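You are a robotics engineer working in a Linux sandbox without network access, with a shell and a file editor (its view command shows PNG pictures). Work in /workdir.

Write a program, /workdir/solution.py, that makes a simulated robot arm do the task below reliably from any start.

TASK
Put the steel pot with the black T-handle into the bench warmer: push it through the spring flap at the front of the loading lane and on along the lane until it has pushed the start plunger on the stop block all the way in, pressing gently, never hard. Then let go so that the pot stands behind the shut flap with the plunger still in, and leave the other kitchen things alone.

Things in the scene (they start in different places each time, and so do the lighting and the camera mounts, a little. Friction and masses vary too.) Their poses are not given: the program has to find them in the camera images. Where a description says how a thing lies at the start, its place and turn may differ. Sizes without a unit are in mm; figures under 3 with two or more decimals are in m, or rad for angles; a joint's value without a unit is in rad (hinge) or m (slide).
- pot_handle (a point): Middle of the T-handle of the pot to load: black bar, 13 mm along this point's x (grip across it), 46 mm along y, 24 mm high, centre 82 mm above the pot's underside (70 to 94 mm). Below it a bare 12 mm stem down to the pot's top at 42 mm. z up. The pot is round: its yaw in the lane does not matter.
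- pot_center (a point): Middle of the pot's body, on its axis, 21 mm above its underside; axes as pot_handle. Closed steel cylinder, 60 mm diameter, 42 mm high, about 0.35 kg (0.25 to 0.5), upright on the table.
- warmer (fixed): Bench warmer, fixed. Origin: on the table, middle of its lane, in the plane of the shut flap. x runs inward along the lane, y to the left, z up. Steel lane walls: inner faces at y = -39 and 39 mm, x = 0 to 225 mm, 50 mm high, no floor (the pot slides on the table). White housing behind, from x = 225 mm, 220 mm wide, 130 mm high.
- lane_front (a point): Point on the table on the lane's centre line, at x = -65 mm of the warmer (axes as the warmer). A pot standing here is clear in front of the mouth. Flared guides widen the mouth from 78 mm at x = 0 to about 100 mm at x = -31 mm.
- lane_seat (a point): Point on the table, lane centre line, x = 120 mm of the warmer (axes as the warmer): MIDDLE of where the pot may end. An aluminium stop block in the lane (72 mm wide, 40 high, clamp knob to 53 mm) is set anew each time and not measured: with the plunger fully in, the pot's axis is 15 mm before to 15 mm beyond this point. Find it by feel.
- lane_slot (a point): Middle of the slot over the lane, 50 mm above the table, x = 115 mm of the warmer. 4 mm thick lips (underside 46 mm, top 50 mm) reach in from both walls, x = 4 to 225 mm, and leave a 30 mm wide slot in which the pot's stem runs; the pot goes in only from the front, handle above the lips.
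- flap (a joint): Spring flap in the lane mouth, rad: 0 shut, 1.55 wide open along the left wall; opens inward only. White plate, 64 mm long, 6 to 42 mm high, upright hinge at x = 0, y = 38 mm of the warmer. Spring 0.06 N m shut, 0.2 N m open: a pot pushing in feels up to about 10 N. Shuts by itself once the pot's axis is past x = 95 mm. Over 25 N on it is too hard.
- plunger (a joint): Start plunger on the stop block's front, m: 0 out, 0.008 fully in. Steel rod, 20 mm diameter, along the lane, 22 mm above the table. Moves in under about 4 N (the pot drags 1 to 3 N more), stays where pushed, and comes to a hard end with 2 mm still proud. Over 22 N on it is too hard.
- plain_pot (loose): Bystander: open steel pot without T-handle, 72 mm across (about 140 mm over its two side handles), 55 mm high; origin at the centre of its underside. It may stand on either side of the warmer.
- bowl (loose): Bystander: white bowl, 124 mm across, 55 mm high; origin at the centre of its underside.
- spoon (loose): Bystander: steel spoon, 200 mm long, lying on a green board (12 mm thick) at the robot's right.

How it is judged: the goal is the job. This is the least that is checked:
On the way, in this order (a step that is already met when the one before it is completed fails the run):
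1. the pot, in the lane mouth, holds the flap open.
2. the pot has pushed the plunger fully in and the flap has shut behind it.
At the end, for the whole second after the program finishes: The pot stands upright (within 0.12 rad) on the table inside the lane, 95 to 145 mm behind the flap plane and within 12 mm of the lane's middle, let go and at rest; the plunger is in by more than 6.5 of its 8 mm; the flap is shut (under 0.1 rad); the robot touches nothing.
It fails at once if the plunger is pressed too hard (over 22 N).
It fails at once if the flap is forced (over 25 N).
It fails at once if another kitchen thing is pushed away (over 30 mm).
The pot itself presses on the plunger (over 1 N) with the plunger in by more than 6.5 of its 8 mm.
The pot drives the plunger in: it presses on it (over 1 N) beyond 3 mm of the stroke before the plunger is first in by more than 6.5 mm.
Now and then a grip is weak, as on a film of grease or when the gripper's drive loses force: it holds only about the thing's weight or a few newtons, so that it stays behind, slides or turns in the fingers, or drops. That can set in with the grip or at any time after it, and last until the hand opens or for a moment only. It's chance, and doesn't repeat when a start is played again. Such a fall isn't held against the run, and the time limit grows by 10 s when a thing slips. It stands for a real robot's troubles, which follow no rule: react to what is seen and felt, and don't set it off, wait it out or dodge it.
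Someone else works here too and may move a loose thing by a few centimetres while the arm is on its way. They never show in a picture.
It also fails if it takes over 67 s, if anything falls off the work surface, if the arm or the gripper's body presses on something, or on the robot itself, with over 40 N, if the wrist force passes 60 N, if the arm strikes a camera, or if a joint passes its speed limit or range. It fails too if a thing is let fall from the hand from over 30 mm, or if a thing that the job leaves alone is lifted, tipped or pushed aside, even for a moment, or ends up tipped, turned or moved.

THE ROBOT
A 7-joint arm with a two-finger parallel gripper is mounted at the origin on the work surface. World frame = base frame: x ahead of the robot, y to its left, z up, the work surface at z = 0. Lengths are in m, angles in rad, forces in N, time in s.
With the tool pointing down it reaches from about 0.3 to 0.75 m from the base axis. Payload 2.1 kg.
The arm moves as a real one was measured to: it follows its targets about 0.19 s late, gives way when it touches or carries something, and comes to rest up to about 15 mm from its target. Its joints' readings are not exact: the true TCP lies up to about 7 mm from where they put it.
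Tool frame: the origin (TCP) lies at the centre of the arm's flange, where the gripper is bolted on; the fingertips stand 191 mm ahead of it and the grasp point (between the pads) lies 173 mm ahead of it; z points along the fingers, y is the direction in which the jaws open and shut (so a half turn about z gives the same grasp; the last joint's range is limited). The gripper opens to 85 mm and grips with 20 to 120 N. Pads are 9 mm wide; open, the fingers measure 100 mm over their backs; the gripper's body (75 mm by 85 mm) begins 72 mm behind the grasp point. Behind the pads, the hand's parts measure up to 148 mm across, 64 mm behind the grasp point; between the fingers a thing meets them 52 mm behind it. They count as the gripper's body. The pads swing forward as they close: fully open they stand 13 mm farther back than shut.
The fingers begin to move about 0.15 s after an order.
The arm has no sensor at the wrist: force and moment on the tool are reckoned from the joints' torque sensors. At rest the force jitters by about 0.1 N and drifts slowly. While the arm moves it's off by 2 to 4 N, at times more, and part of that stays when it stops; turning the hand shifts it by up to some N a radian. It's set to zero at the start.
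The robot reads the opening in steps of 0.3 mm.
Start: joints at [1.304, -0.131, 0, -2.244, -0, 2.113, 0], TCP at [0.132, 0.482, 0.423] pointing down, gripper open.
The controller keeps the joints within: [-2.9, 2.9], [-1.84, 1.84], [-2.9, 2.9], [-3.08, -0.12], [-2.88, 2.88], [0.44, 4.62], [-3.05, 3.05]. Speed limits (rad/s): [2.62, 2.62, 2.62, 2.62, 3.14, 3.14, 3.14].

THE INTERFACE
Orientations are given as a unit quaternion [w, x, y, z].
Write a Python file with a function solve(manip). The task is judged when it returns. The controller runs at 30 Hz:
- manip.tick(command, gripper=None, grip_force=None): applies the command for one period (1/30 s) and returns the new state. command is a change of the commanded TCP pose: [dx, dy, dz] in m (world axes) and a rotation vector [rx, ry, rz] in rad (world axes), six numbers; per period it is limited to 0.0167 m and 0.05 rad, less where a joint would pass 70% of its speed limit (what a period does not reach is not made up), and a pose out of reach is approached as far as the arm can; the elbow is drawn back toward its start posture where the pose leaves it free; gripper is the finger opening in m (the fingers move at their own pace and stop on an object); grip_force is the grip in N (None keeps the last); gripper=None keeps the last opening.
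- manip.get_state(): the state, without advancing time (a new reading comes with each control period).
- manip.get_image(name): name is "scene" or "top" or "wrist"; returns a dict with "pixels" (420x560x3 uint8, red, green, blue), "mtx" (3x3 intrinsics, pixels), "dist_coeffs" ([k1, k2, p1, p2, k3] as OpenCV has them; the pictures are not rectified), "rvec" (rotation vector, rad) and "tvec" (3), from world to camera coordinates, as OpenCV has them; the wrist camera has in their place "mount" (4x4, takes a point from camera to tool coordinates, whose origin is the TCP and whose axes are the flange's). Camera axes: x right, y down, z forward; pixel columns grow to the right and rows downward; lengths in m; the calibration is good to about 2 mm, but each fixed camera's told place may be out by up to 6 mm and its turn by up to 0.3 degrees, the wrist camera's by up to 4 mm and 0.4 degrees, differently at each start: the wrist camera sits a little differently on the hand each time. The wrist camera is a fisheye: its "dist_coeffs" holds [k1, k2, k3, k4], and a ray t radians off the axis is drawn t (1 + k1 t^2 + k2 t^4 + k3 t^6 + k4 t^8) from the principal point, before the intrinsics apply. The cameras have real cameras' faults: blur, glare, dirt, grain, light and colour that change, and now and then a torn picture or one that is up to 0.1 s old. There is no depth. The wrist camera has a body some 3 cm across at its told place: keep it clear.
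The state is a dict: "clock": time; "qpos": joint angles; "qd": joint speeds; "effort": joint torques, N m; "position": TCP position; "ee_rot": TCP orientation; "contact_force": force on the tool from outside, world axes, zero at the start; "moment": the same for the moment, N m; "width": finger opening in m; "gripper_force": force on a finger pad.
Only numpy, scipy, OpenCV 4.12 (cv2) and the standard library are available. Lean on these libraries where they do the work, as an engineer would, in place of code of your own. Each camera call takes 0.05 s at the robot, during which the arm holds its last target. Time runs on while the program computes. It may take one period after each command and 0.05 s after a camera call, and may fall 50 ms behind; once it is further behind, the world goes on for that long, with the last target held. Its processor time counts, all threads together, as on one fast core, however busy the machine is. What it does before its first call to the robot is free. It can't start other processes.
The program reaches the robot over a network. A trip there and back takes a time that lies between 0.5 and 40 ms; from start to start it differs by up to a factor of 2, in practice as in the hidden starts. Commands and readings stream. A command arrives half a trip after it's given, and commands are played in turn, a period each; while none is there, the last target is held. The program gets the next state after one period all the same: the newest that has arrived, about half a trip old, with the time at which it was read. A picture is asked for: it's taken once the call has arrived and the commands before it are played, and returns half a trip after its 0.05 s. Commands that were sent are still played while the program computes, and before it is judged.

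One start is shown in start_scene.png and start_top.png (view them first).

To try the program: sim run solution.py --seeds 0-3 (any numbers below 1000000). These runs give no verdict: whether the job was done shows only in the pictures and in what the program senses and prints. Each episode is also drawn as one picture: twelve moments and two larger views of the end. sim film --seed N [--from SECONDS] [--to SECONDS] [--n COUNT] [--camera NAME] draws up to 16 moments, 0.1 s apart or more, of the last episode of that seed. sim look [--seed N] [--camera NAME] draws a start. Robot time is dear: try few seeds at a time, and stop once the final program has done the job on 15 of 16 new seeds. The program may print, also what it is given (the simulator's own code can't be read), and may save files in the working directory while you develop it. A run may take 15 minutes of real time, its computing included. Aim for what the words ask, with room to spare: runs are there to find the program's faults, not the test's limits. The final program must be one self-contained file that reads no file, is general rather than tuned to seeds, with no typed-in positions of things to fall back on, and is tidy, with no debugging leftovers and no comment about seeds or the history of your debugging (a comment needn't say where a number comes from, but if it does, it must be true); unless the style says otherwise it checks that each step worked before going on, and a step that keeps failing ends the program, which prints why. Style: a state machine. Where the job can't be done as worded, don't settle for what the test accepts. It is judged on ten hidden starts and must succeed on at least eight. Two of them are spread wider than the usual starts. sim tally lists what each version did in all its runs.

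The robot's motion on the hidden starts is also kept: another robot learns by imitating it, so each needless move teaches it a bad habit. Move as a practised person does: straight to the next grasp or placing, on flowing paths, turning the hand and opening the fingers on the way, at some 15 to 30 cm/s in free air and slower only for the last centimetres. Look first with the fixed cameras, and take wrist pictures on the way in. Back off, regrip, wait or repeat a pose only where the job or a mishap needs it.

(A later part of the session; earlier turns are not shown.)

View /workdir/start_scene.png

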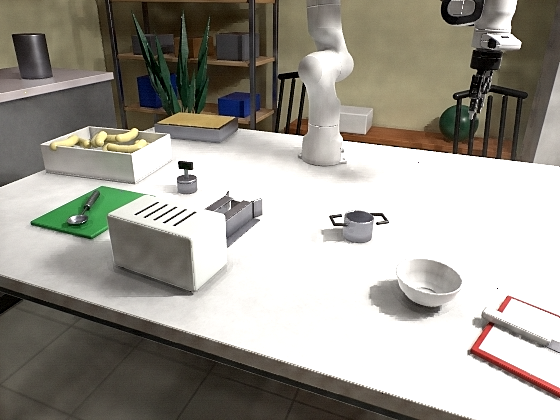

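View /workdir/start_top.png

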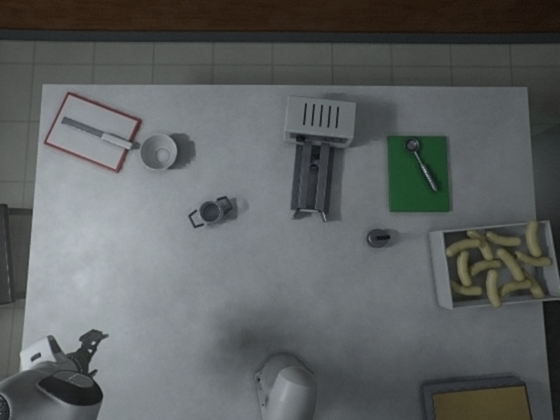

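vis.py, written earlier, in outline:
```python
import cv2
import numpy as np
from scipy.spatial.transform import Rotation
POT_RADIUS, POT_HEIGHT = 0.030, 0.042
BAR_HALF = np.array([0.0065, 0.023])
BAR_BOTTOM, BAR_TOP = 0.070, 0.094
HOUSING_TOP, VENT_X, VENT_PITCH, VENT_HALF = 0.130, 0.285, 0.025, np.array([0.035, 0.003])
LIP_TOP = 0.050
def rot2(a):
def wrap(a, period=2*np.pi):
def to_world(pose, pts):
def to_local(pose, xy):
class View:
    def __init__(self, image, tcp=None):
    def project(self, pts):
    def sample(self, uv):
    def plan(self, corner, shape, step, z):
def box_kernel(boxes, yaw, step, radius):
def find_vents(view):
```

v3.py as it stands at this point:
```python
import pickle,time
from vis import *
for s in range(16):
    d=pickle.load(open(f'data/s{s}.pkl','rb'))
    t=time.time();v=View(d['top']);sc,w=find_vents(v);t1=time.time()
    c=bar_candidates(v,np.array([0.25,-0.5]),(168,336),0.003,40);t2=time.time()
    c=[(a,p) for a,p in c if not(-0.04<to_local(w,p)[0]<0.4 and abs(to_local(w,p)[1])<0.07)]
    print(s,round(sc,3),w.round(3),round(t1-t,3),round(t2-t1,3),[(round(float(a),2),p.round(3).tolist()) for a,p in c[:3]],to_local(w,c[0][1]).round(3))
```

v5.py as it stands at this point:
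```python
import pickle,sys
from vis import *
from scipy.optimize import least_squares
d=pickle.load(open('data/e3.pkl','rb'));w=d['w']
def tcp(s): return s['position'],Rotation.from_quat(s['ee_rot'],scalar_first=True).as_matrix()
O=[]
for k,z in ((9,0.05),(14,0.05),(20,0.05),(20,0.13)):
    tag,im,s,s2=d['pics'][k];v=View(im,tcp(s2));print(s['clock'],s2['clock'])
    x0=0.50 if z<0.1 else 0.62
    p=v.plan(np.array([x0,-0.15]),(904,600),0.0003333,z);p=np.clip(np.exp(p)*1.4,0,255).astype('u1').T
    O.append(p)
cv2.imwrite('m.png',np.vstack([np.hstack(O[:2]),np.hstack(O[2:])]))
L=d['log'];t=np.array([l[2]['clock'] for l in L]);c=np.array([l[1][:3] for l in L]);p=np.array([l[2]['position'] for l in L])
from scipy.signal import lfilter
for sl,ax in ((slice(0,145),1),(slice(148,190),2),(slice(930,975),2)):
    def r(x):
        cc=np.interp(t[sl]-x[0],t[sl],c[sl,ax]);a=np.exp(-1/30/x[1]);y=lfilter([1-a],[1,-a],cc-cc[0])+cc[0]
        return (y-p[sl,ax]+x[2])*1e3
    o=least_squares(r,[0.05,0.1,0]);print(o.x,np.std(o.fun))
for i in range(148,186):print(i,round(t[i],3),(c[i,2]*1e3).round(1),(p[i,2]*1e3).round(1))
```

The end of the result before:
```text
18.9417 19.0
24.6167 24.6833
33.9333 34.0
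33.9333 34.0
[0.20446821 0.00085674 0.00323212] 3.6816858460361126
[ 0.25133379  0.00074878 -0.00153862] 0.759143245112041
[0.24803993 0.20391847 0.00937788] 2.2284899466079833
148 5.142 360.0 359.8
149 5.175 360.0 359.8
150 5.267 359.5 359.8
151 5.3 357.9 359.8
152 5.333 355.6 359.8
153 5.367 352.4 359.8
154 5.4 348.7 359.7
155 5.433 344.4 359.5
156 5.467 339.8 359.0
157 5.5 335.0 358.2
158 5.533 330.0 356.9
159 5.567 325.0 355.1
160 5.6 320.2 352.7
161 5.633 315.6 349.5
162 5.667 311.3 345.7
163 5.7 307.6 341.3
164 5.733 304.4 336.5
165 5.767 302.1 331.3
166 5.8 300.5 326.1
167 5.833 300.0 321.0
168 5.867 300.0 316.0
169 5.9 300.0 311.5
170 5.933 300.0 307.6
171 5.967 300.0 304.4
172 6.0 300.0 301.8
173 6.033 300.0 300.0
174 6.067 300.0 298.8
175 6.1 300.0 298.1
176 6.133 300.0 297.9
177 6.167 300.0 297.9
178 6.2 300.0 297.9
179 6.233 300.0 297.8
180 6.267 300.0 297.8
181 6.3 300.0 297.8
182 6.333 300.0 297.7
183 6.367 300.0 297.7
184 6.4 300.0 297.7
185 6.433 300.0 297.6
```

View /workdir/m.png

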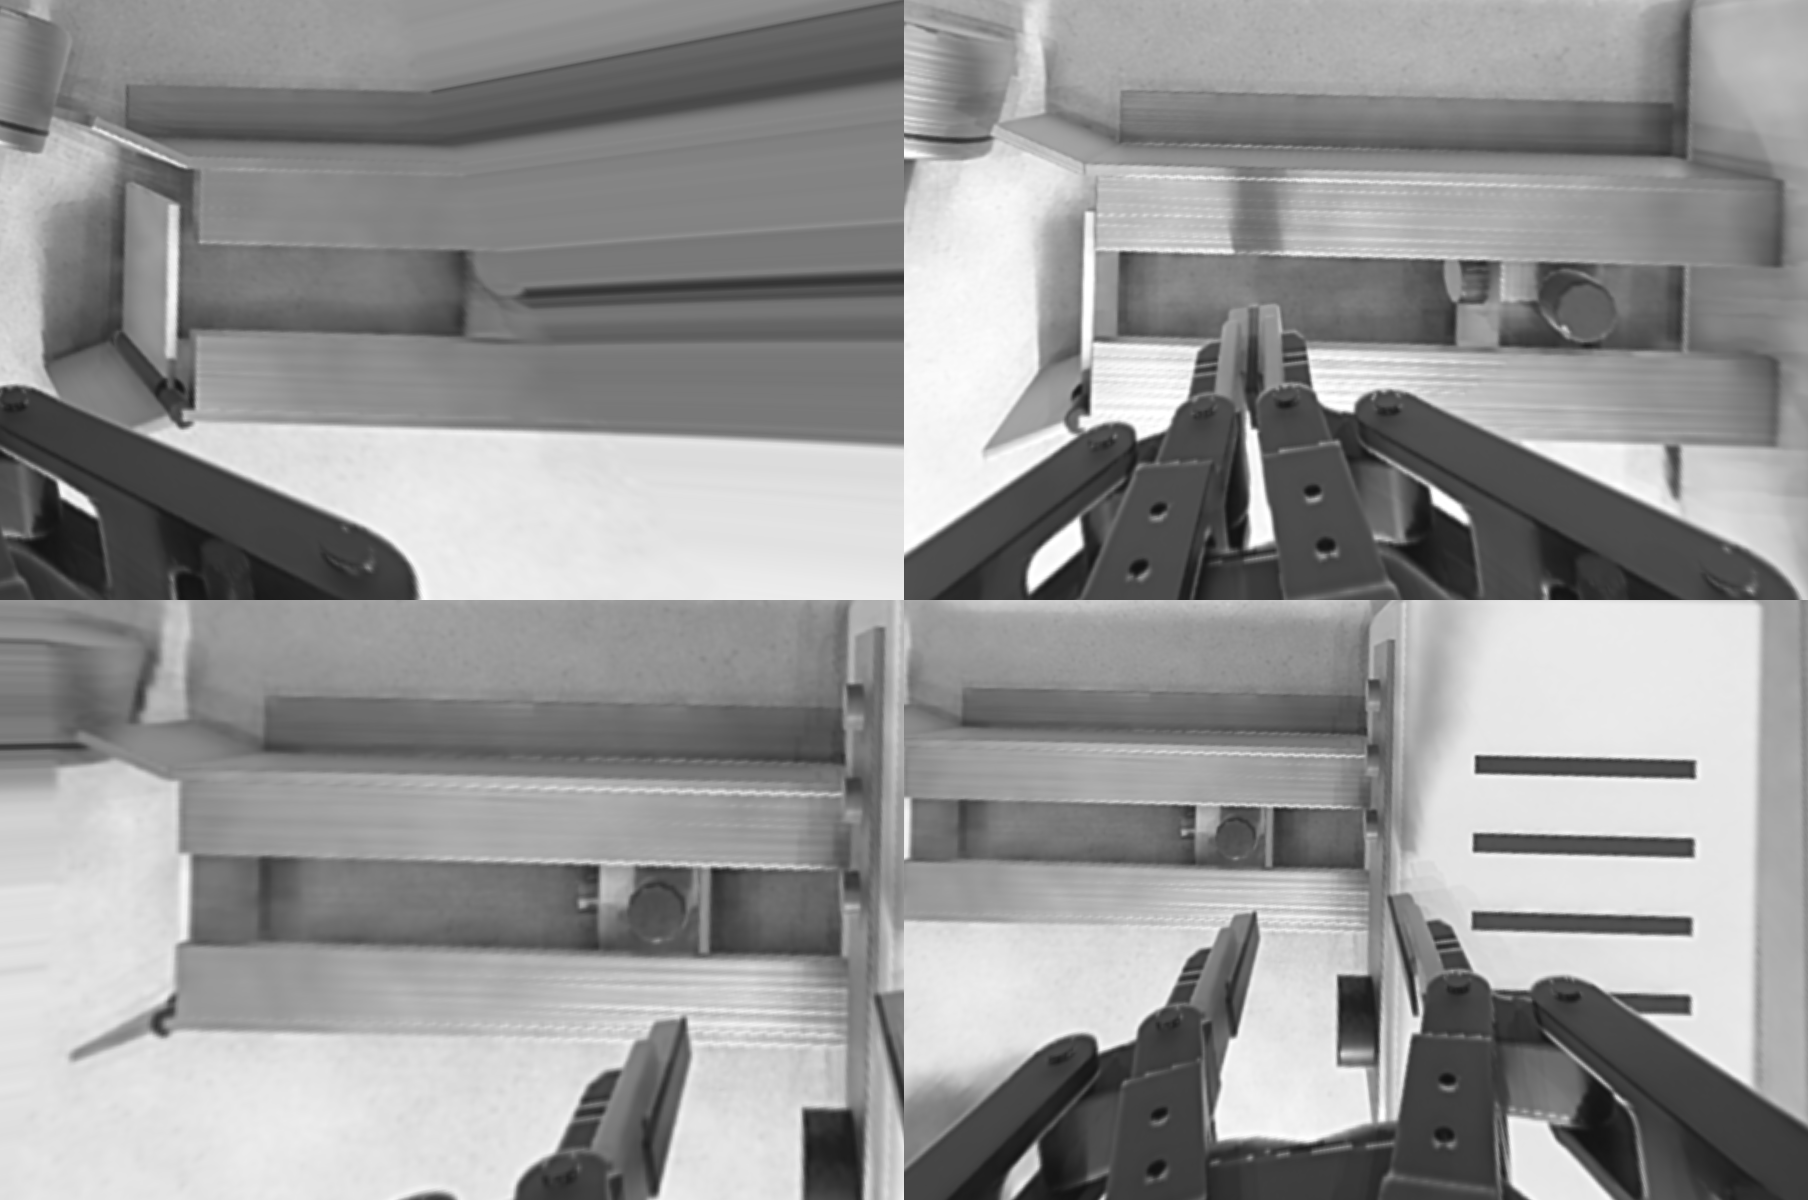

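```bash
cd /workdir; cat > vis.py <<'E'
import functools
import itertools

import cv2
import numpy as np
from scipy.interpolate import BSpline
from scipy.spatial.transform import Rotation

cv2.setNumThreads(1)

# Geometry (m). A planar pose is [x, y, yaw, dz]; dz is the table's apparent height.
POT_RADIUS, POT_HEIGHT = 0.030, 0.042
BAR_HALF = (0.0065, 0.023)
BAR_BOTTOM, BAR_MIDDLE, BAR_TOP = 0.070, 0.082, 0.094
LANE_LENGTH, LIP_TOP, SLOT_HALF, WALL_OUT, FOOT_OUT = 0.225, 0.050, 0.015, 0.042, 0.064
FLAP_TOP = 0.042
HOUSING_TOP, VENT_X, VENT_PITCH, VENT_HALF = 0.130, 0.285, 0.025, (0.035, 0.003)
GRASP_AHEAD = 0.173


def rot2(a):
    return np.array([[np.cos(a), -np.sin(a)], [np.sin(a), np.cos(a)]])


def wrap(a, period=2 * np.pi):
    return (a + period / 2) % period - period / 2


def to_world(pose, pts):
    out = np.array(pts, float)
    out[..., :2] = out[..., :2] @ rot2(pose[2]).T + pose[:2]
    out[..., 2] += pose[3]
    return out


def to_local(pose, point):
    return (point[:2] - pose[:2]) @ rot2(pose[2])


# ---------------------------------------------------------------- vision

class View:
    """A picture with its camera model. A wrist picture needs the TCP pose and the finger opening."""

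    def __init__(self, image, position=None, axes=None, width=None):
        self.K = np.asarray(image["mtx"], float)
        self.dist = np.asarray(image["dist_coeffs"], float)
        grey = image["pixels"].astype(np.float32) @ np.full(3, 1 / 3, np.float32)
        self.log = np.log(cv2.GaussianBlur(grey, (0, 0), 0.7) + 10)
        self.clear = np.ones(grey.shape, np.uint8)
        if "mount" in image:
            mount = np.asarray(image["mount"], float)
            self.lens = cv2.fisheye
            self.R = (axes @ mount[:3, :3]).T
            self.centre = position + axes @ mount[:3, 3]
            for side in (-1, 1):
                outline = self.project(position + (hand_outline(width) * [1, side, 1]) @ axes.T)
                cv2.fillPoly(self.clear, [outline.round().astype(np.int32)], 0)
        else:
            self.lens = cv2
            self.R = cv2.Rodrigues(np.asarray(image["rvec"], float))[0]
            self.centre = -self.R.T @ np.ravel(image["tvec"])

    def project(self, pts):
        cam = ((np.reshape(pts, (-1, 3)) - self.centre) @ self.R.T)[:, None]
        uv = self.lens.projectPoints(cam, np.zeros(3), np.zeros(3), self.K, self.dist)[0]
        return uv.reshape(np.shape(pts)[:-1] + (2,)).astype(np.float32)

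    def sample(self, uv):
        """Log brightness at the pixels, and whether each is in the picture and clear of the hand."""
        uv = np.asarray(uv, np.float32)
        return (cv2.remap(self.log, uv, None, cv2.INTER_LINEAR, borderMode=cv2.BORDER_REPLICATE),
                cv2.remap(self.clear, uv, None, cv2.INTER_NEAREST) > 0)

    def plan(self, corner, size, step, z):
        """The picture laid on the plane at height z, rows along x and columns along y."""
        k = 8
        i, j = np.meshgrid(*(np.arange(-1, round(s / step / k) + 1) for s in size), indexing="ij")
        xy = corner + (np.dstack([i, j]) * k + (k - 1) / 2) * step
        uv = self.project(np.dstack([xy, np.full(i.shape, z)]))
        return self.sample(cv2.resize(uv, None, fx=k, fy=k)[k:-k, k:-k])


def hand_outline(width):
    """Outline, in tool coordinates, of what one half of the hand hides from the wrist camera."""
    h, tip = width / 2, 0.191 - 0.013 * (width / 0.085) ** 2
    return np.array([(-0.009, h - 0.003, tip), (-0.009, h + 0.011, tip), (-0.012, h + 0.017, tip - 0.033),
                     (-0.022, h + 0.036, tip - 0.058), (-0.024, h / 2 + 0.060, 0.105),
                     (-0.005, 0.085, 0.080), (0.0, 0.0, 0.060), (-0.034, 0.0, 0.085),
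                     (-0.034, max(h / 3 - 0.003, 0), 0.085), (-0.016, h - 0.003, tip - 0.055),
                     (0.0, h - 0.003, tip - 0.030)])


def edge(a, b, polarity=0, spacing=0.004):
    """Samples [point, direction, polarity] of an edge; polarity 1: brighter to its left, seen from above."""
    a, b = np.array(a, float), np.array(b, float)
    length = np.linalg.norm(b - a)
    n = max(round(length / spacing), 2)
    pts = a + np.outer((np.arange(n) + 0.5) / n, b - a)
    return np.column_stack([pts, np.tile(np.r_[(b - a) / length, polarity], (n, 1))])


def pot_edges(eye):
    """The T-handle's silhouette and the body's rims as seen from eye, in the pot's frame."""
    box = np.array(list(itertools.product((-BAR_HALF[0], BAR_HALF[0]), (-BAR_HALF[1], BAR_HALF[1]),
                                          (BAR_BOTTOM, BAR_TOP))))
    on_table = (box[:, :2] - eye[:2]) * (eye[2] / (eye[2] - box[:, 2:]))
    order = cv2.convexHull(on_table.astype(np.float32), clockwise=True, returnPoints=False).ravel()
    bar = [edge(box[i], box[j], 1, 0.003) for i, j in zip(order, np.roll(order, -1))]
    a = np.arange(48) * np.pi / 24
    out = np.column_stack([np.cos(a), np.sin(a), 0 * a])
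    rim = np.column_stack([POT_RADIUS * out, -out[:, 1], out[:, 0], 0 * a, 0 * a])
    top = rim + [0, 0, POT_HEIGHT, 0, 0, 0, 0]
    behind_bar = eye + (top[:, :3] - eye) * (eye[2] - BAR_MIDDLE) / (eye[2] - POT_HEIGHT)
    seen = (np.abs(behind_bar[:, :2]) > np.add(BAR_HALF, 0.004)).any(axis=1)
    return np.vstack(bar + [top[seen], rim[out @ eye > 1.5 * POT_RADIUS]])


def lane_edges(eye):
    """The lane's lips, feet and guides and the housing's vents, in the warmer's frame."""
    edges = []
    for s in (-1, 1):
        slot_z = LIP_TOP - (0.004 if s * eye[1] < SLOT_HALF else 0)
        edges += [edge((0.006, s * SLOT_HALF, slot_z), (0.14, s * SLOT_HALF, slot_z), s),
                  edge((0.006, s * WALL_OUT, LIP_TOP), (0.20, s * WALL_OUT, LIP_TOP), 0, 0.008),
                  edge((0.004, s * SLOT_HALF, LIP_TOP), (0.004, s * 0.039, LIP_TOP), 0, 0.002)]
        if s * eye[1] > -0.02 or eye[2] > 0.6:
            edges += [edge((0.005, s * FOOT_OUT, 0.002), (0.20, s * FOOT_OUT, 0.002), s, 0.008),
                      edge((0.0, s * 0.046, 0.002), (0.0, s * FOOT_OUT, 0.002), s, 0.002)]
    if eye[2] > 0.6:
        for i, s in itertools.product(range(-2, 3), (-1, 1)):
            y, x = i * VENT_PITCH, VENT_X + s * VENT_HALF[0]
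            edges += [edge((VENT_X - 0.03, y + s * VENT_HALF[1], HOUSING_TOP),
                           (VENT_X + 0.03, y + s * VENT_HALF[1], HOUSING_TOP), s, 0.008),
                      edge((x, y - 0.001, HOUSING_TOP), (x, y + 0.001, HOUSING_TOP), -s)]
    return np.vstack(edges)


def fit_edges(view, model, pose, reach, steps=(7, 5, 5, 5)):
    """Coarse-to-fine search, within reach of pose, for where the model's edges best meet the picture's.

    Returns the pose and the mean edge strength (0 to 1) there."""
    pose, reach = np.array(pose, float), np.array(reach, float)
    edges = model(np.r_[to_local(pose, view.centre), view.centre[2] - pose[3]])
    pts, direction, polarity = edges[:, :3], edges[:, 3:6], edges[:, 6:]
    eps = 1e-3
    for n in steps:
        uv = view.project(np.array([to_world(pose, pts), to_world(pose, pts + eps * direction)]
                                   + [to_world(pose + d, pts) for d in eps * np.eye(4)]))
        normal = (uv[1] - uv[0])[:, ::-1] * [1, -1]
        normal /= np.linalg.norm(normal, axis=1, keepdims=True) + 1e-9
        jacobian = ((uv[2:] - uv[0]) * normal).sum(axis=2) / eps
        half = int(min((reach @ np.abs(jacobian)).max(), 80)) + 3
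        along = np.arange(-half, half + 0.1, 0.5)
        value, clear = view.sample(uv[0][:, None] + along[:, None] * normal[:, None])
        slope = (value[:, 2:] - value[:, :-2]) * (clear[:, 2:] & clear[:, :-2])
        slope = np.where(polarity == 0, np.abs(slope), np.maximum(slope * polarity, 0))
        strength = (slope / (slope + 0.08)).astype(np.float32)
        cell = 2 * reach / (n - 1)
        blur = 0.7 * np.median((cell[:, None] * np.abs(jacobian)).max(axis=0)) + 0.3
        strength = cv2.GaussianBlur(strength, (2 * int(3 * blur) + 1, 1), blur)
        grid = np.stack(np.meshgrid(*(np.linspace(-r, r, n if r else 1) for r in reach)), -1).reshape(-1, 4)
        column = (2 * (grid @ jacobian + half) - 1).astype(np.float32)
        row = np.broadcast_to(np.arange(len(pts), dtype=np.float32), column.shape)
        score = cv2.remap(strength, column, row, cv2.INTER_LINEAR).sum(axis=1)
        pose += grid[score.argmax()]
        reach = cell
    seen = clear[:, clear.shape[1] // 2].sum()
    return pose, score.max() / max(seen, 0.4 * len(pts))


@functools.cache
def box_kernel(boxes, yaw, step, radius):
    """Kernel that averages over boxes ((centre, half size), ...) turned by yaw."""
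    g = np.arange(-int(radius / step), int(radius / step) + 1) * step
    local = np.dstack(np.meshgrid(g, g, indexing="ij")) @ rot2(yaw)
    k = sum(np.clip((half - np.abs(local - c)) / step + 0.5, 0, 1).prod(axis=2) for c, half in boxes)
    return (k / k.sum()).astype(np.float32)


def find_warmer(top):
    """The warmer's pose from its five dark vents, refined on the lane's edges; None if it is not seen."""
    corner, step = np.array([0.45, -0.50]), 0.003
    plan, _ = top.plan(corner, (0.6, 1.0), step, HOUSING_TOP)
    ridges = np.minimum(cv2.morphologyEx(plan, cv2.MORPH_BLACKHAT, np.ones((5, 5))), 0.5)
    vents = tuple(((0, i * VENT_PITCH), VENT_HALF) for i in range(-2, 3))
    found = []
    for yaw in np.linspace(-0.7, 0.7, 21):
        kernel = box_kernel(vents, yaw, step, 0.085) - box_kernel((((0, 0), (0.045, 0.07)),), yaw, step, 0.085)
        _, score, _, (j, i) = cv2.minMaxLoc(cv2.filter2D(ridges, -1, kernel))
        found.append((score, corner + step * np.array([i, j]), yaw))
    score, centre, yaw = max(found, key=lambda f: f[0])
    if score < 0.12:
        return None
    fits = [fit_edges(top, lane_edges, np.r_[centre - rot2(a) @ [VENT_X, 0], a, 0], (0.006, 0.004, 0.015, 0))
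            for a in yaw + np.linspace(-0.05, 0.05, 5)]
    return max(fits, key=lambda f: f[1])[0]


def dark_bars(view, corner, size, dz=0.0):
    """Poses at the handle's height where a bar of its size is darker than both sides, best first."""
    step, yaws = 0.003, np.arange(12) * np.pi / 12
    plan, clear = view.plan(corner, size, step, BAR_TOP - 0.004 + dz)
    plan[~clear] = np.median(plan[clear]) if clear.any() else 0
    scores = []
    for yaw in yaws:
        bar = box_kernel((((0, 0), (0.005, 0.021)),), yaw, step, 0.027)
        sides = [box_kernel((((x, 0), (0.003, 0.018)),), yaw, step, 0.027) for x in (-0.015, 0.015)]
        scores.append(np.minimum(*(cv2.filter2D(plan, -1, side - bar) for side in sides)))
    score, turn = np.max(scores, axis=0), np.argmax(scores, axis=0)
    peaks = np.argwhere((score == cv2.dilate(score, np.ones((9, 9)))) & (score > 0.1))
    peaks = peaks[np.argsort(-score[tuple(peaks.T)])]
    return [np.r_[corner + step * p, yaws[turn[tuple(p)]], dz] for p in peaks]


def handle_darkness(view, pot):
    """How much darker than the table around it the picture is where the handle should be."""
    centre = view.project(to_world(pot, [(0, 0, BAR_MIDDLE)]))[0]
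    value, _ = view.sample(centre + np.dstack(np.meshgrid(*2 * [np.arange(-20, 21)])))
    return np.percentile(value, 75) - cv2.blur(value, (4, 6))[15:26, 15:26].min()


def find_pot(top, scene, warmer):
    """The T-handle pot's pose from the fixed cameras; None if it is not seen."""
    found = []
    for guess in dark_bars(top, np.array([0.22, -0.55]), (0.55, 1.1))[:30]:
        x, y = to_local(warmer, guess)
        if x > 0 and abs(y) < (0.07 if x < LANE_LENGTH - 0.03 else 0.13):
            continue
        pot, strength = fit_edges(top, pot_edges, guess, (0.006, 0.006, 0.2, 0), (5, 5, 5))
        found.append((strength * np.clip(handle_darkness(scene, pot), 0.4, 0.8), pot, strength,handle_darkness(scene, pot)))
    return sorted(found,key=lambda f:-f[0])
E
cat > dbg.py <<'E'
from vis import *
def draw(img,v,model,pose,k=1,col=(0,0,255),o=(0,0)):
    e=model(np.r_[to_local(pose,v.centre),v.centre[2]-pose[3]])
    for p in v.project(to_world(pose,e[:,:3])):
        cv2.circle(img,tuple((((p-o)+0.5)*k*16-8).astype(int)),12,col,-1,cv2.LINE_AA,4)
def tcp(s): return s['position'],Rotation.from_quat(s['ee_rot'],scalar_first=True).as_matrix(),s['width']
def tile(I,n):
    I=I+[I[0]*0]*(-len(I)%n);return np.vstack([np.hstack(I[i:i+n]) for i in range(0,len(I),n)])
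def outline(img,v,k=1):
    c=cv2.findContours(1-v.clear,cv2.RETR_LIST,cv2.CHAIN_APPROX_NONE)[0];cv2.drawContours(img,[(x*k).astype('i4') for x in c],-1,(0,255,0),1)
E
cat > v3.py <<'E'
import pickle,time
from dbg import *
I=[]
for s in range(16):
    d=pickle.load(open(f'data/s{s}.pkl','rb'))
    t=time.time();v=View(d['top']);w=find_warmer(v);t1=time.time()
    c=find_pot(v,View(d['scene']),w);t2=time.time()
    w2=find_warmer(View(d['top2']))
    print(s,w.round(3),((w2-w)*1e3).round(1),round(t1-t,3),round(t2-t1,3),[np.r_[a,b,e,p[:2]].round(2).tolist() for a,p,b,e in c[:3]],to_local(w,c[0][1]).round(3))
    im=cv2.resize(d['top']['pixels'][70:270,130:450,::-1],None,fx=3,fy=3,interpolation=cv2.INTER_CUBIC)
    draw(im,v,lane_edges,w,3,o=(130,70));draw(im,v,pot_edges,c[0][1],3,o=(130,70));I.append(im)
cv2.imwrite('m.png',tile([I[i] for i in (0,1,8,9,11,14)],2))
d=pickle.load(open('data/e3.pkl','rb'));I=[]
w=find_warmer(View(d['top']));print(w)
for k in (0,1,2,8,9,11,12,14,20):
    tag,im,s,s2=d['pics'][k];t=time.time();v=View(im,*tcp(s2))
    if k<3:
        g=dark_bars(v,d['pot'][:2]-0.07,(0.14,0.14));p,sc=fit_edges(v,pot_edges,g[0],(0.006,0.006,0.2,0.008));m=pot_edges
    else:
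        p,sc=fit_edges(v,lane_edges,w,(0.016,0.016,0.03,0.008),(9,5,5,5));m=lane_edges
    print(tag,p.round(4),sc,time.time()-t)
    img=cv2.resize(im['pixels'][...,::-1],None,fx=1.2,fy=1.2);draw(img,v,m,p,1.2);outline(img,v,1.2);I.append(img)
cv2.imwrite('m2.png',tile(I,3))
E
python3 v3.py
```

View /workdir/m.png

View /workdir/m2.png

```text
0 [ 0.526 -0.039 -0.2    0.   ] [0. 0. 0. 0.] 0.1 0.102 [[0.49, 0.61, 2.13, 0.54, -0.21], [0.33, 0.41, 0.94, 0.54, 0.3], [0.32, 0.41, 1.05, 0.72, -0.41]] [ 0.042 -0.163]
1 [0.523 0.046 0.175 0.   ] [0. 0. 0. 0.] 0.085 0.106 [[0.45, 0.56, 1.77, 0.55, 0.23], [0.37, 0.47, 1.01, 0.4, -0.54], [0.28, 0.35, 1.13, 0.35, -0.56]] [0.062 0.176]
2 [ 0.555 -0.041 -0.17   0.   ] [-3.   0.   1.3  0. ] 0.086 0.107 [[0.54, 0.67, 1.84, 0.6, -0.25], [0.35, 0.49, 0.73, 0.26, -0.56], [0.23, 0.39, 0.59, 0.34, -0.52]] [ 0.079 -0.194]
3 [ 0.555 -0.06   0.035  0.   ] [0. 0. 0. 0.] 0.088 0.101 [[0.49, 0.61, 1.43, 0.49, -0.18], [0.29, 0.36, 0.91, 0.73, -0.38], [0.27, 0.37, 0.72, 0.72, -0.41]] [-0.073 -0.12 ]
4 [ 0.496 -0.064 -0.175  0.   ] [0. 0. 0. 0.] 0.085 0.104 [[0.43, 0.53, 1.11, 0.53, 0.25], [0.32, 0.44, 0.71, 0.75, -0.4], [0.31, 0.39, 0.89, 0.52, -0.2]] [-0.019  0.317]
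5 [ 0.502  0.103 -0.09   0.   ] [0. 0. 0. 0.] 0.082 0.103 [[0.51, 0.64, 1.99, 0.46, -0.1], [0.27, 0.33, 1.21, 0.67, -0.38], [0.25, 0.31, 1.4, 0.7, -0.35]] [-0.025 -0.211]
6 [ 0.509 -0.009 -0.043  0.   ] [0. 0. 0. 0.] 0.083 0.106 [[0.47, 0.59, 1.5, 0.46, -0.31], [0.37, 0.5, 0.75, 0.54, 0.21], [0.34, 0.63, 0.54, 0.5, 0.25]] [-0.036 -0.301]
7 [ 0.527  0.038 -0.11   0.   ] [0. 0. 0. 0.] 0.082 0.093 [[0.47, 0.58, 1.75, 0.52, 0.35], [0.33, 0.46, 0.72, 0.49, -0.27], [0.28, 0.34, 1.21, 0.63, 0.34]] [-0.043  0.309]
8 [0.543 0.036 0.11  0.   ] [0. 0. 0. 0.] 0.084 0.099 [[0.51, 0.64, 1.24, 0.39, -0.31], [0.24, 0.45, 0.54, 0.46, 0.17], [0.24, 0.43, 0.56, 0.33, -0.52]] [-0.189 -0.327]
9 [ 0.545 -0.101  0.105  0.   ] [0. 0. 0. 0.] 0.085 0.1 [[0.48, 0.6, 1.77, 0.39, -0.23], [0.27, 0.34, 0.81, 0.66, 0.3], [0.22, 0.37, 0.61, 0.72, -0.42]] [-0.17  -0.114]
10 [ 0.497  0.015 -0.15   0.   ] [0. 0. 0. 0.] 0.084 0.108 [[0.49, 0.62, 1.44, 0.45, 0.24], [0.22, 0.47, 0.48, 0.26, -0.56], [0.19, 0.47, 0.0, 0.76, 0.48]] [-0.079  0.218]
11 [ 0.52  -0.046 -0.19   0.   ] [0. 0. 0. 0.] 0.084 0.097 [[0.42, 0.53, 1.85, 0.43, 0.15], [0.29, 0.36, 0.92, 0.75, -0.43], [0.26, 0.33, 0.84, 0.71, -0.44]] [-0.125  0.176]
12 [ 0.492  0.006 -0.135  0.   ] [0. 0. 0. 0.] 0.082 0.096 [[0.47, 0.59, 0.93, 0.52, 0.22], [0.27, 0.34, 0.82, 0.5, -0.19], [0.25, 0.44, 0.58, 0.39, -0.54]] [-0.001  0.219]
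13 [ 0.574  0.047 -0.095  0.   ] [0. 0. 0. 0.] 0.081 0.097 [[0.47, 0.59, 1.74, 0.45, 0.38], [0.27, 0.34, 1.04, 0.44, -0.26], [0.26, 0.32, 0.85, 0.58, 0.37]] [-0.152  0.323]
14 [ 0.48  -0.09   0.145  0.   ] [0. 0. 0. 0.] 0.086 0.091 [[0.42, 0.52, 2.0, 0.46, 0.33], [0.28, 0.35, 0.91, 0.7, -0.36], [0.25, 0.41, 0.6, 0.39, -0.54]] [0.04  0.416]
15 [ 0.57  -0.068 -0.18   0.   ] [0. 0. 0. 0.] 0.085 0.097 [[0.46, 0.58, 1.8, 0.56, 0.27], [0.29, 0.39, 0.74, 0.39, -0.54], [0.21, 0.52, 0.01, 0.52, -0.28]] [-0.065  0.329]
[ 0.55535618 -0.06024406  0.035       0.        ]
over [ 0.4835 -0.158   0.2951 -0.01  ] 0.6235931116506594 0.013914346694946289
d1 [ 0.4815 -0.158   0.2285  0.0007] 0.5410452773890544 0.012989044189453125
d2 [ 0.4818 -0.158   0.1785  0.0007] 0.5287403963050064 0.013267278671264648
front2 [ 0.5514 -0.0572  0.0256  0.0095] 0.48662788280542346 0.010682106018066406
down [ 0.5569 -0.0572  0.0294  0.0085] 0.495935904013144 0.010600566864013672
push [ 0.5594 -0.0567  0.0275  0.009 ] 0.5017617987107861 0.010711431503295898
push [ 0.5594 -0.0562  0.0256  0.0105] 0.5635649518268865 0.010361194610595703
push [ 0.5614 -0.0542  0.0219  0.0075] 0.5038506744104788 0.010210752487182617
up [ 0.5614 -0.0522  0.0181  0.0085] 0.6210501857057831 0.011039018630981445
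```

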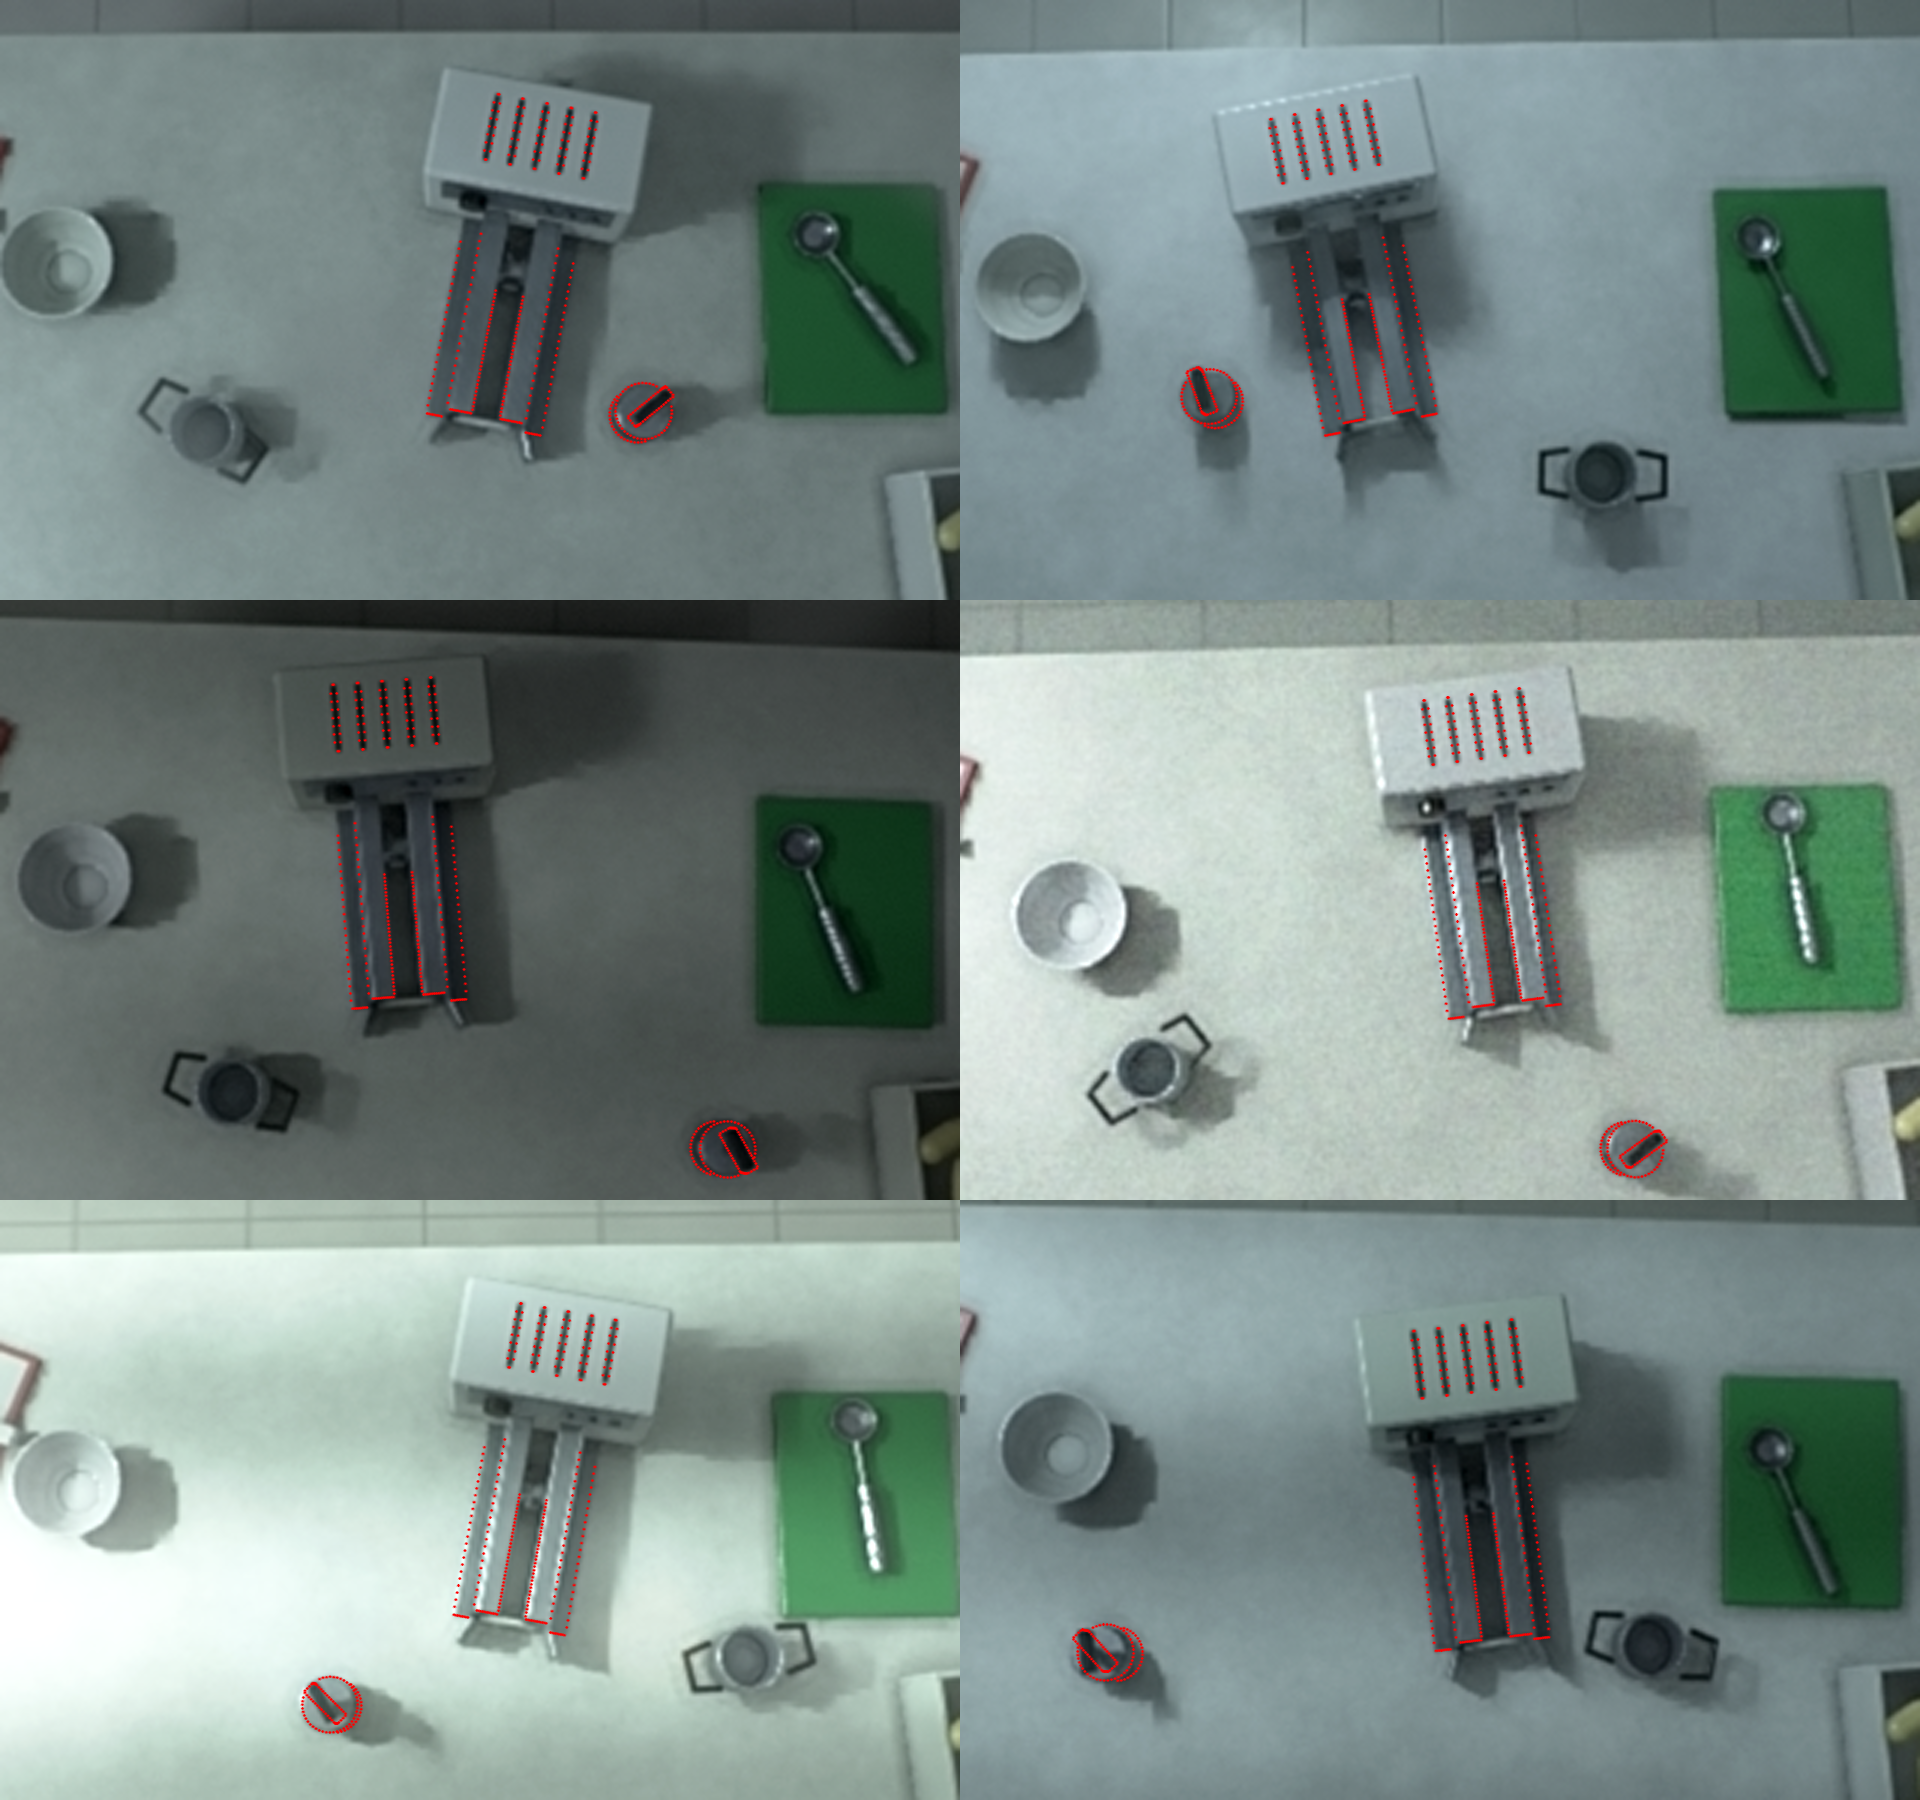

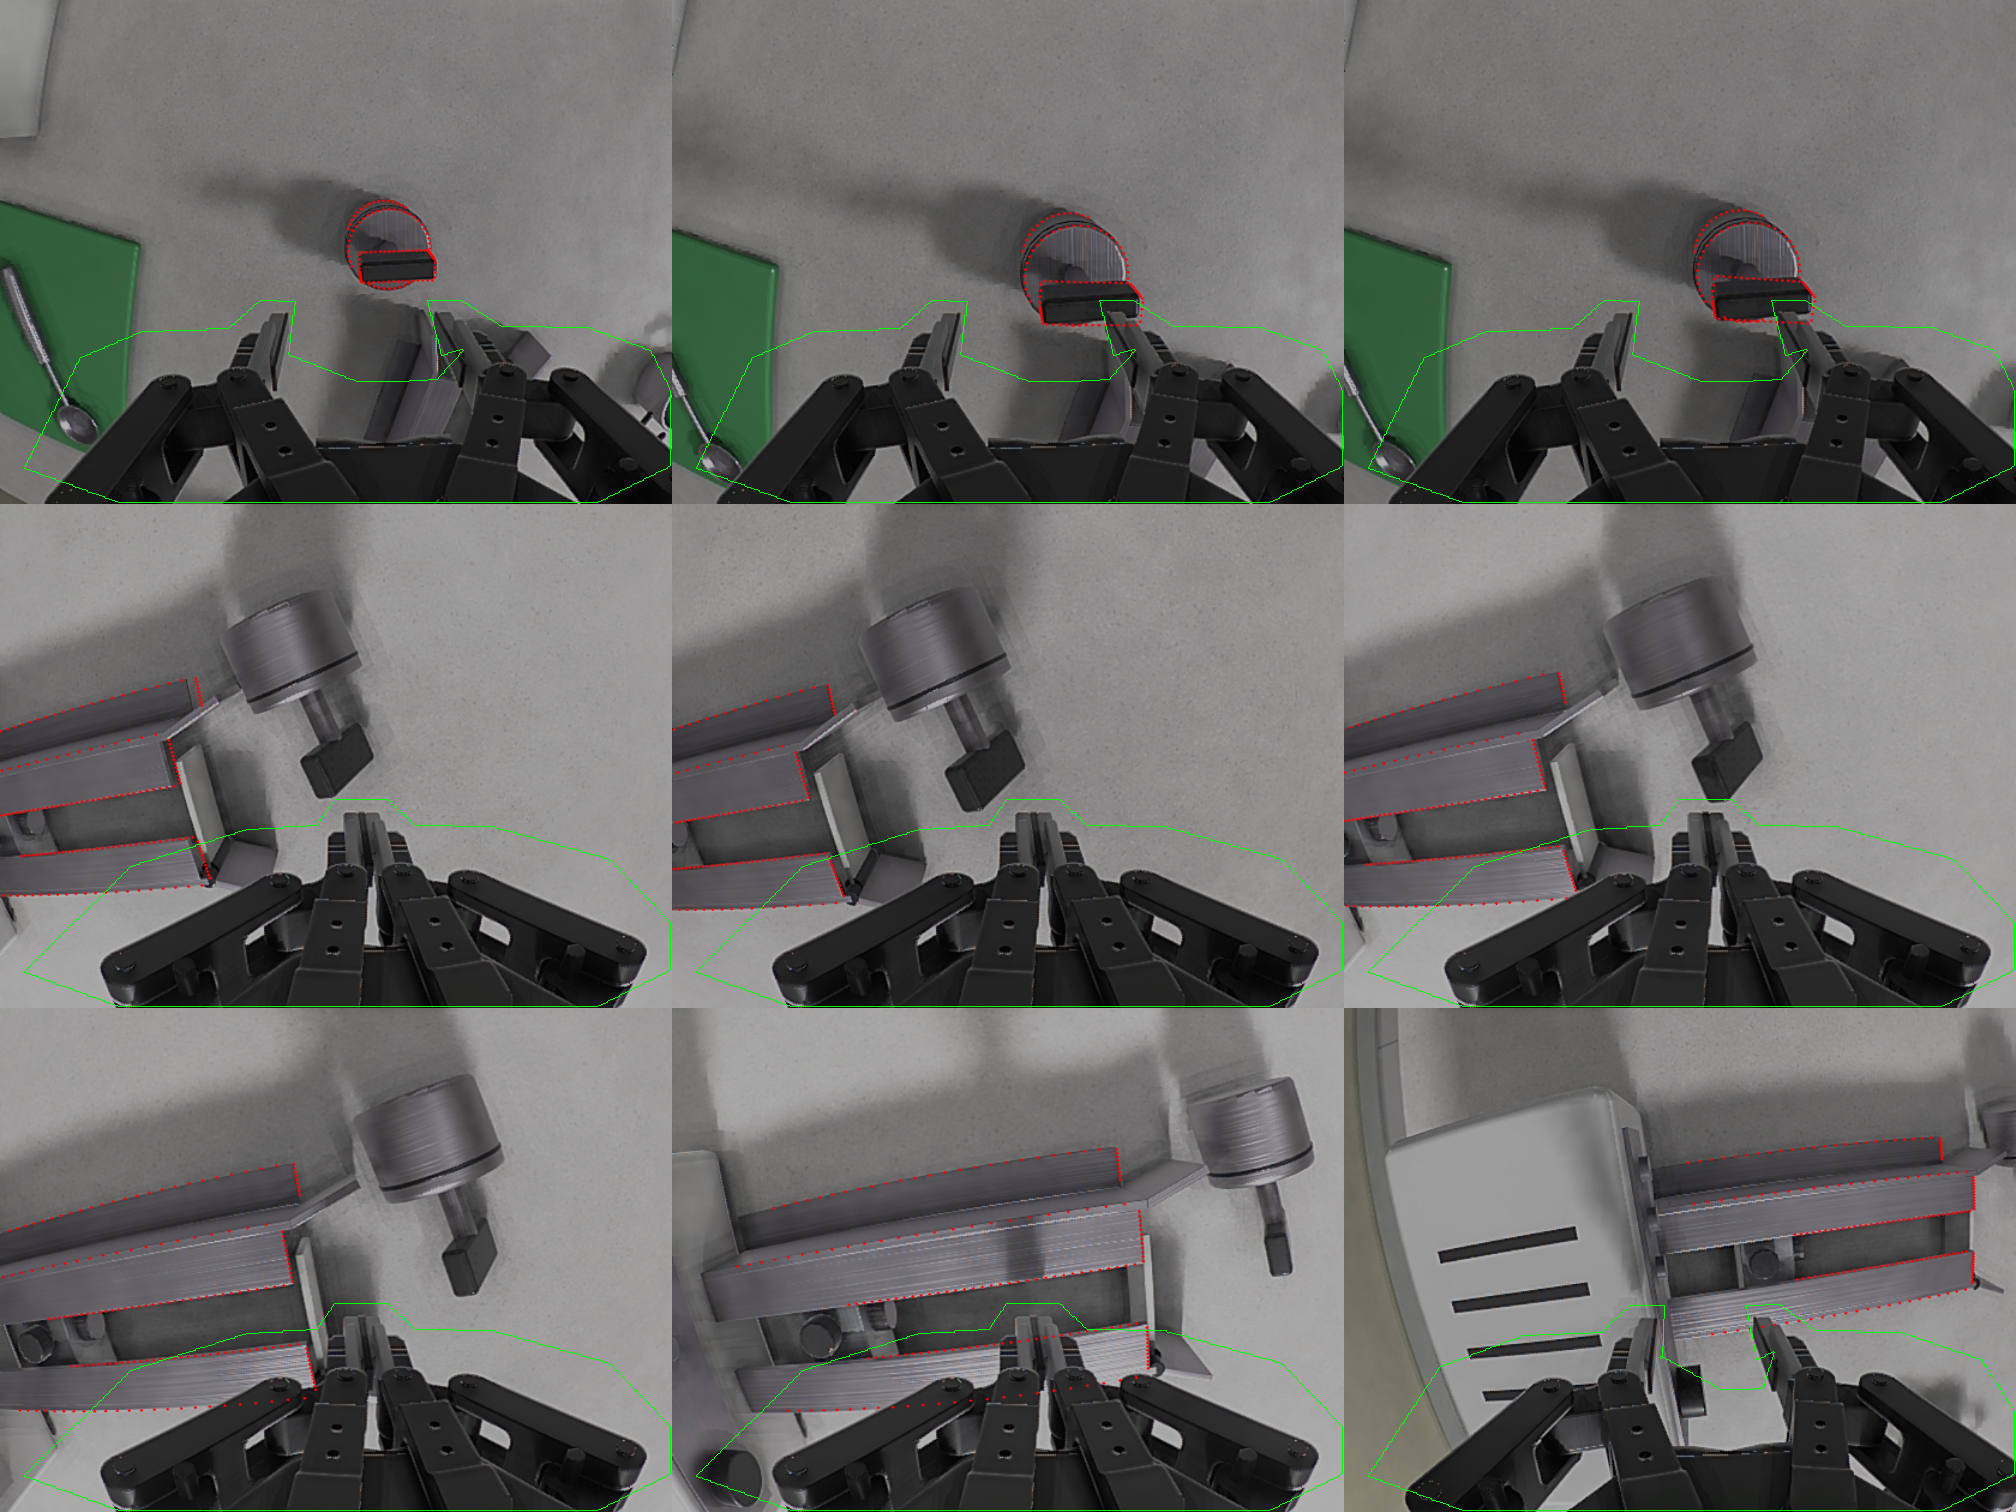

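```bash
cd /workdir; cat > v6.py <<'E'
import pickle
from dbg import *
d=pickle.load(open('data/e3.pkl','rb'));im=d['pics'][0][1];M=np.array(im['mount'])
def bp(u,v,x):
    n=cv2.fisheye.undistortPoints(np.array([[[u/1.2,v/1.2]]]),np.array(im['mtx']),np.array(im['dist_coeffs']))[0,0]
    r=M[:3,:3]@np.r_[n,1];return (M[:3,3]+r*(x-M[0,3])/r[0]).round(4)
for n,P in (('60R',[(433,313,-.005),(450,313,-.005),(487,345,-.008),(515,365,-.015),(575,367,-.015),(668,470,-.015),(453,385,.005),(465,410,-.015),(455,440,-.03),(380,437,-.03)]),
 ('60L',[(287,313,-.005),(270,313,-.005),(235,340,-.008),(232,370,-.015),(165,375,-.015),(45,503,-.015),(277,388,.005),(305,420,-.015),(318,442,-.03)]),
 ('0',[(362,310,-.005),(380,311,-.005),(396,330,-.008),(388,365,-.015),(470,365,-.015),(645,440,-.015),(275,370,-.015),(100,455,-.015)])):
    print(n);[print(bp(*p)) for p in P]
E
python3 v6.py
```

```text
60R
[-0.005  -0.0288  0.1806]
[-0.005  -0.0358  0.1802]
[-0.008  -0.0401  0.1456]
[-0.015  -0.0391  0.1198]
[-0.015  -0.0569  0.1156]
[-0.015  -0.0578  0.0691]
[ 0.005  -0.0287  0.1422]
[-0.015  -0.0191  0.1008]
[-0.03   -0.0079  0.0728]
[-0.03    0.0038  0.0746]
60L
[-0.005   0.03    0.1814]
[-0.005   0.0369  0.1812]
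[-0.008   0.0446  0.1508]
[-0.015   0.0383  0.1196]
[-0.015   0.056   0.1149]
[-0.015   0.0644  0.0641]
[0.005  0.0299 0.1419]
[-0.015   0.0175  0.0987]
[-0.03    0.0135  0.0735]
0
[-5.000e-03 -1.000e-04  1.846e-01]
[-0.005  -0.0074  0.1835]
[-0.008  -0.0106  0.1594]
[-0.015  -0.0034  0.1231]
[-0.015  -0.0261  0.1214]
[-0.015  -0.0584  0.0801]
[-0.015   0.0267  0.1204]
[-0.015   0.0593  0.0807]
```

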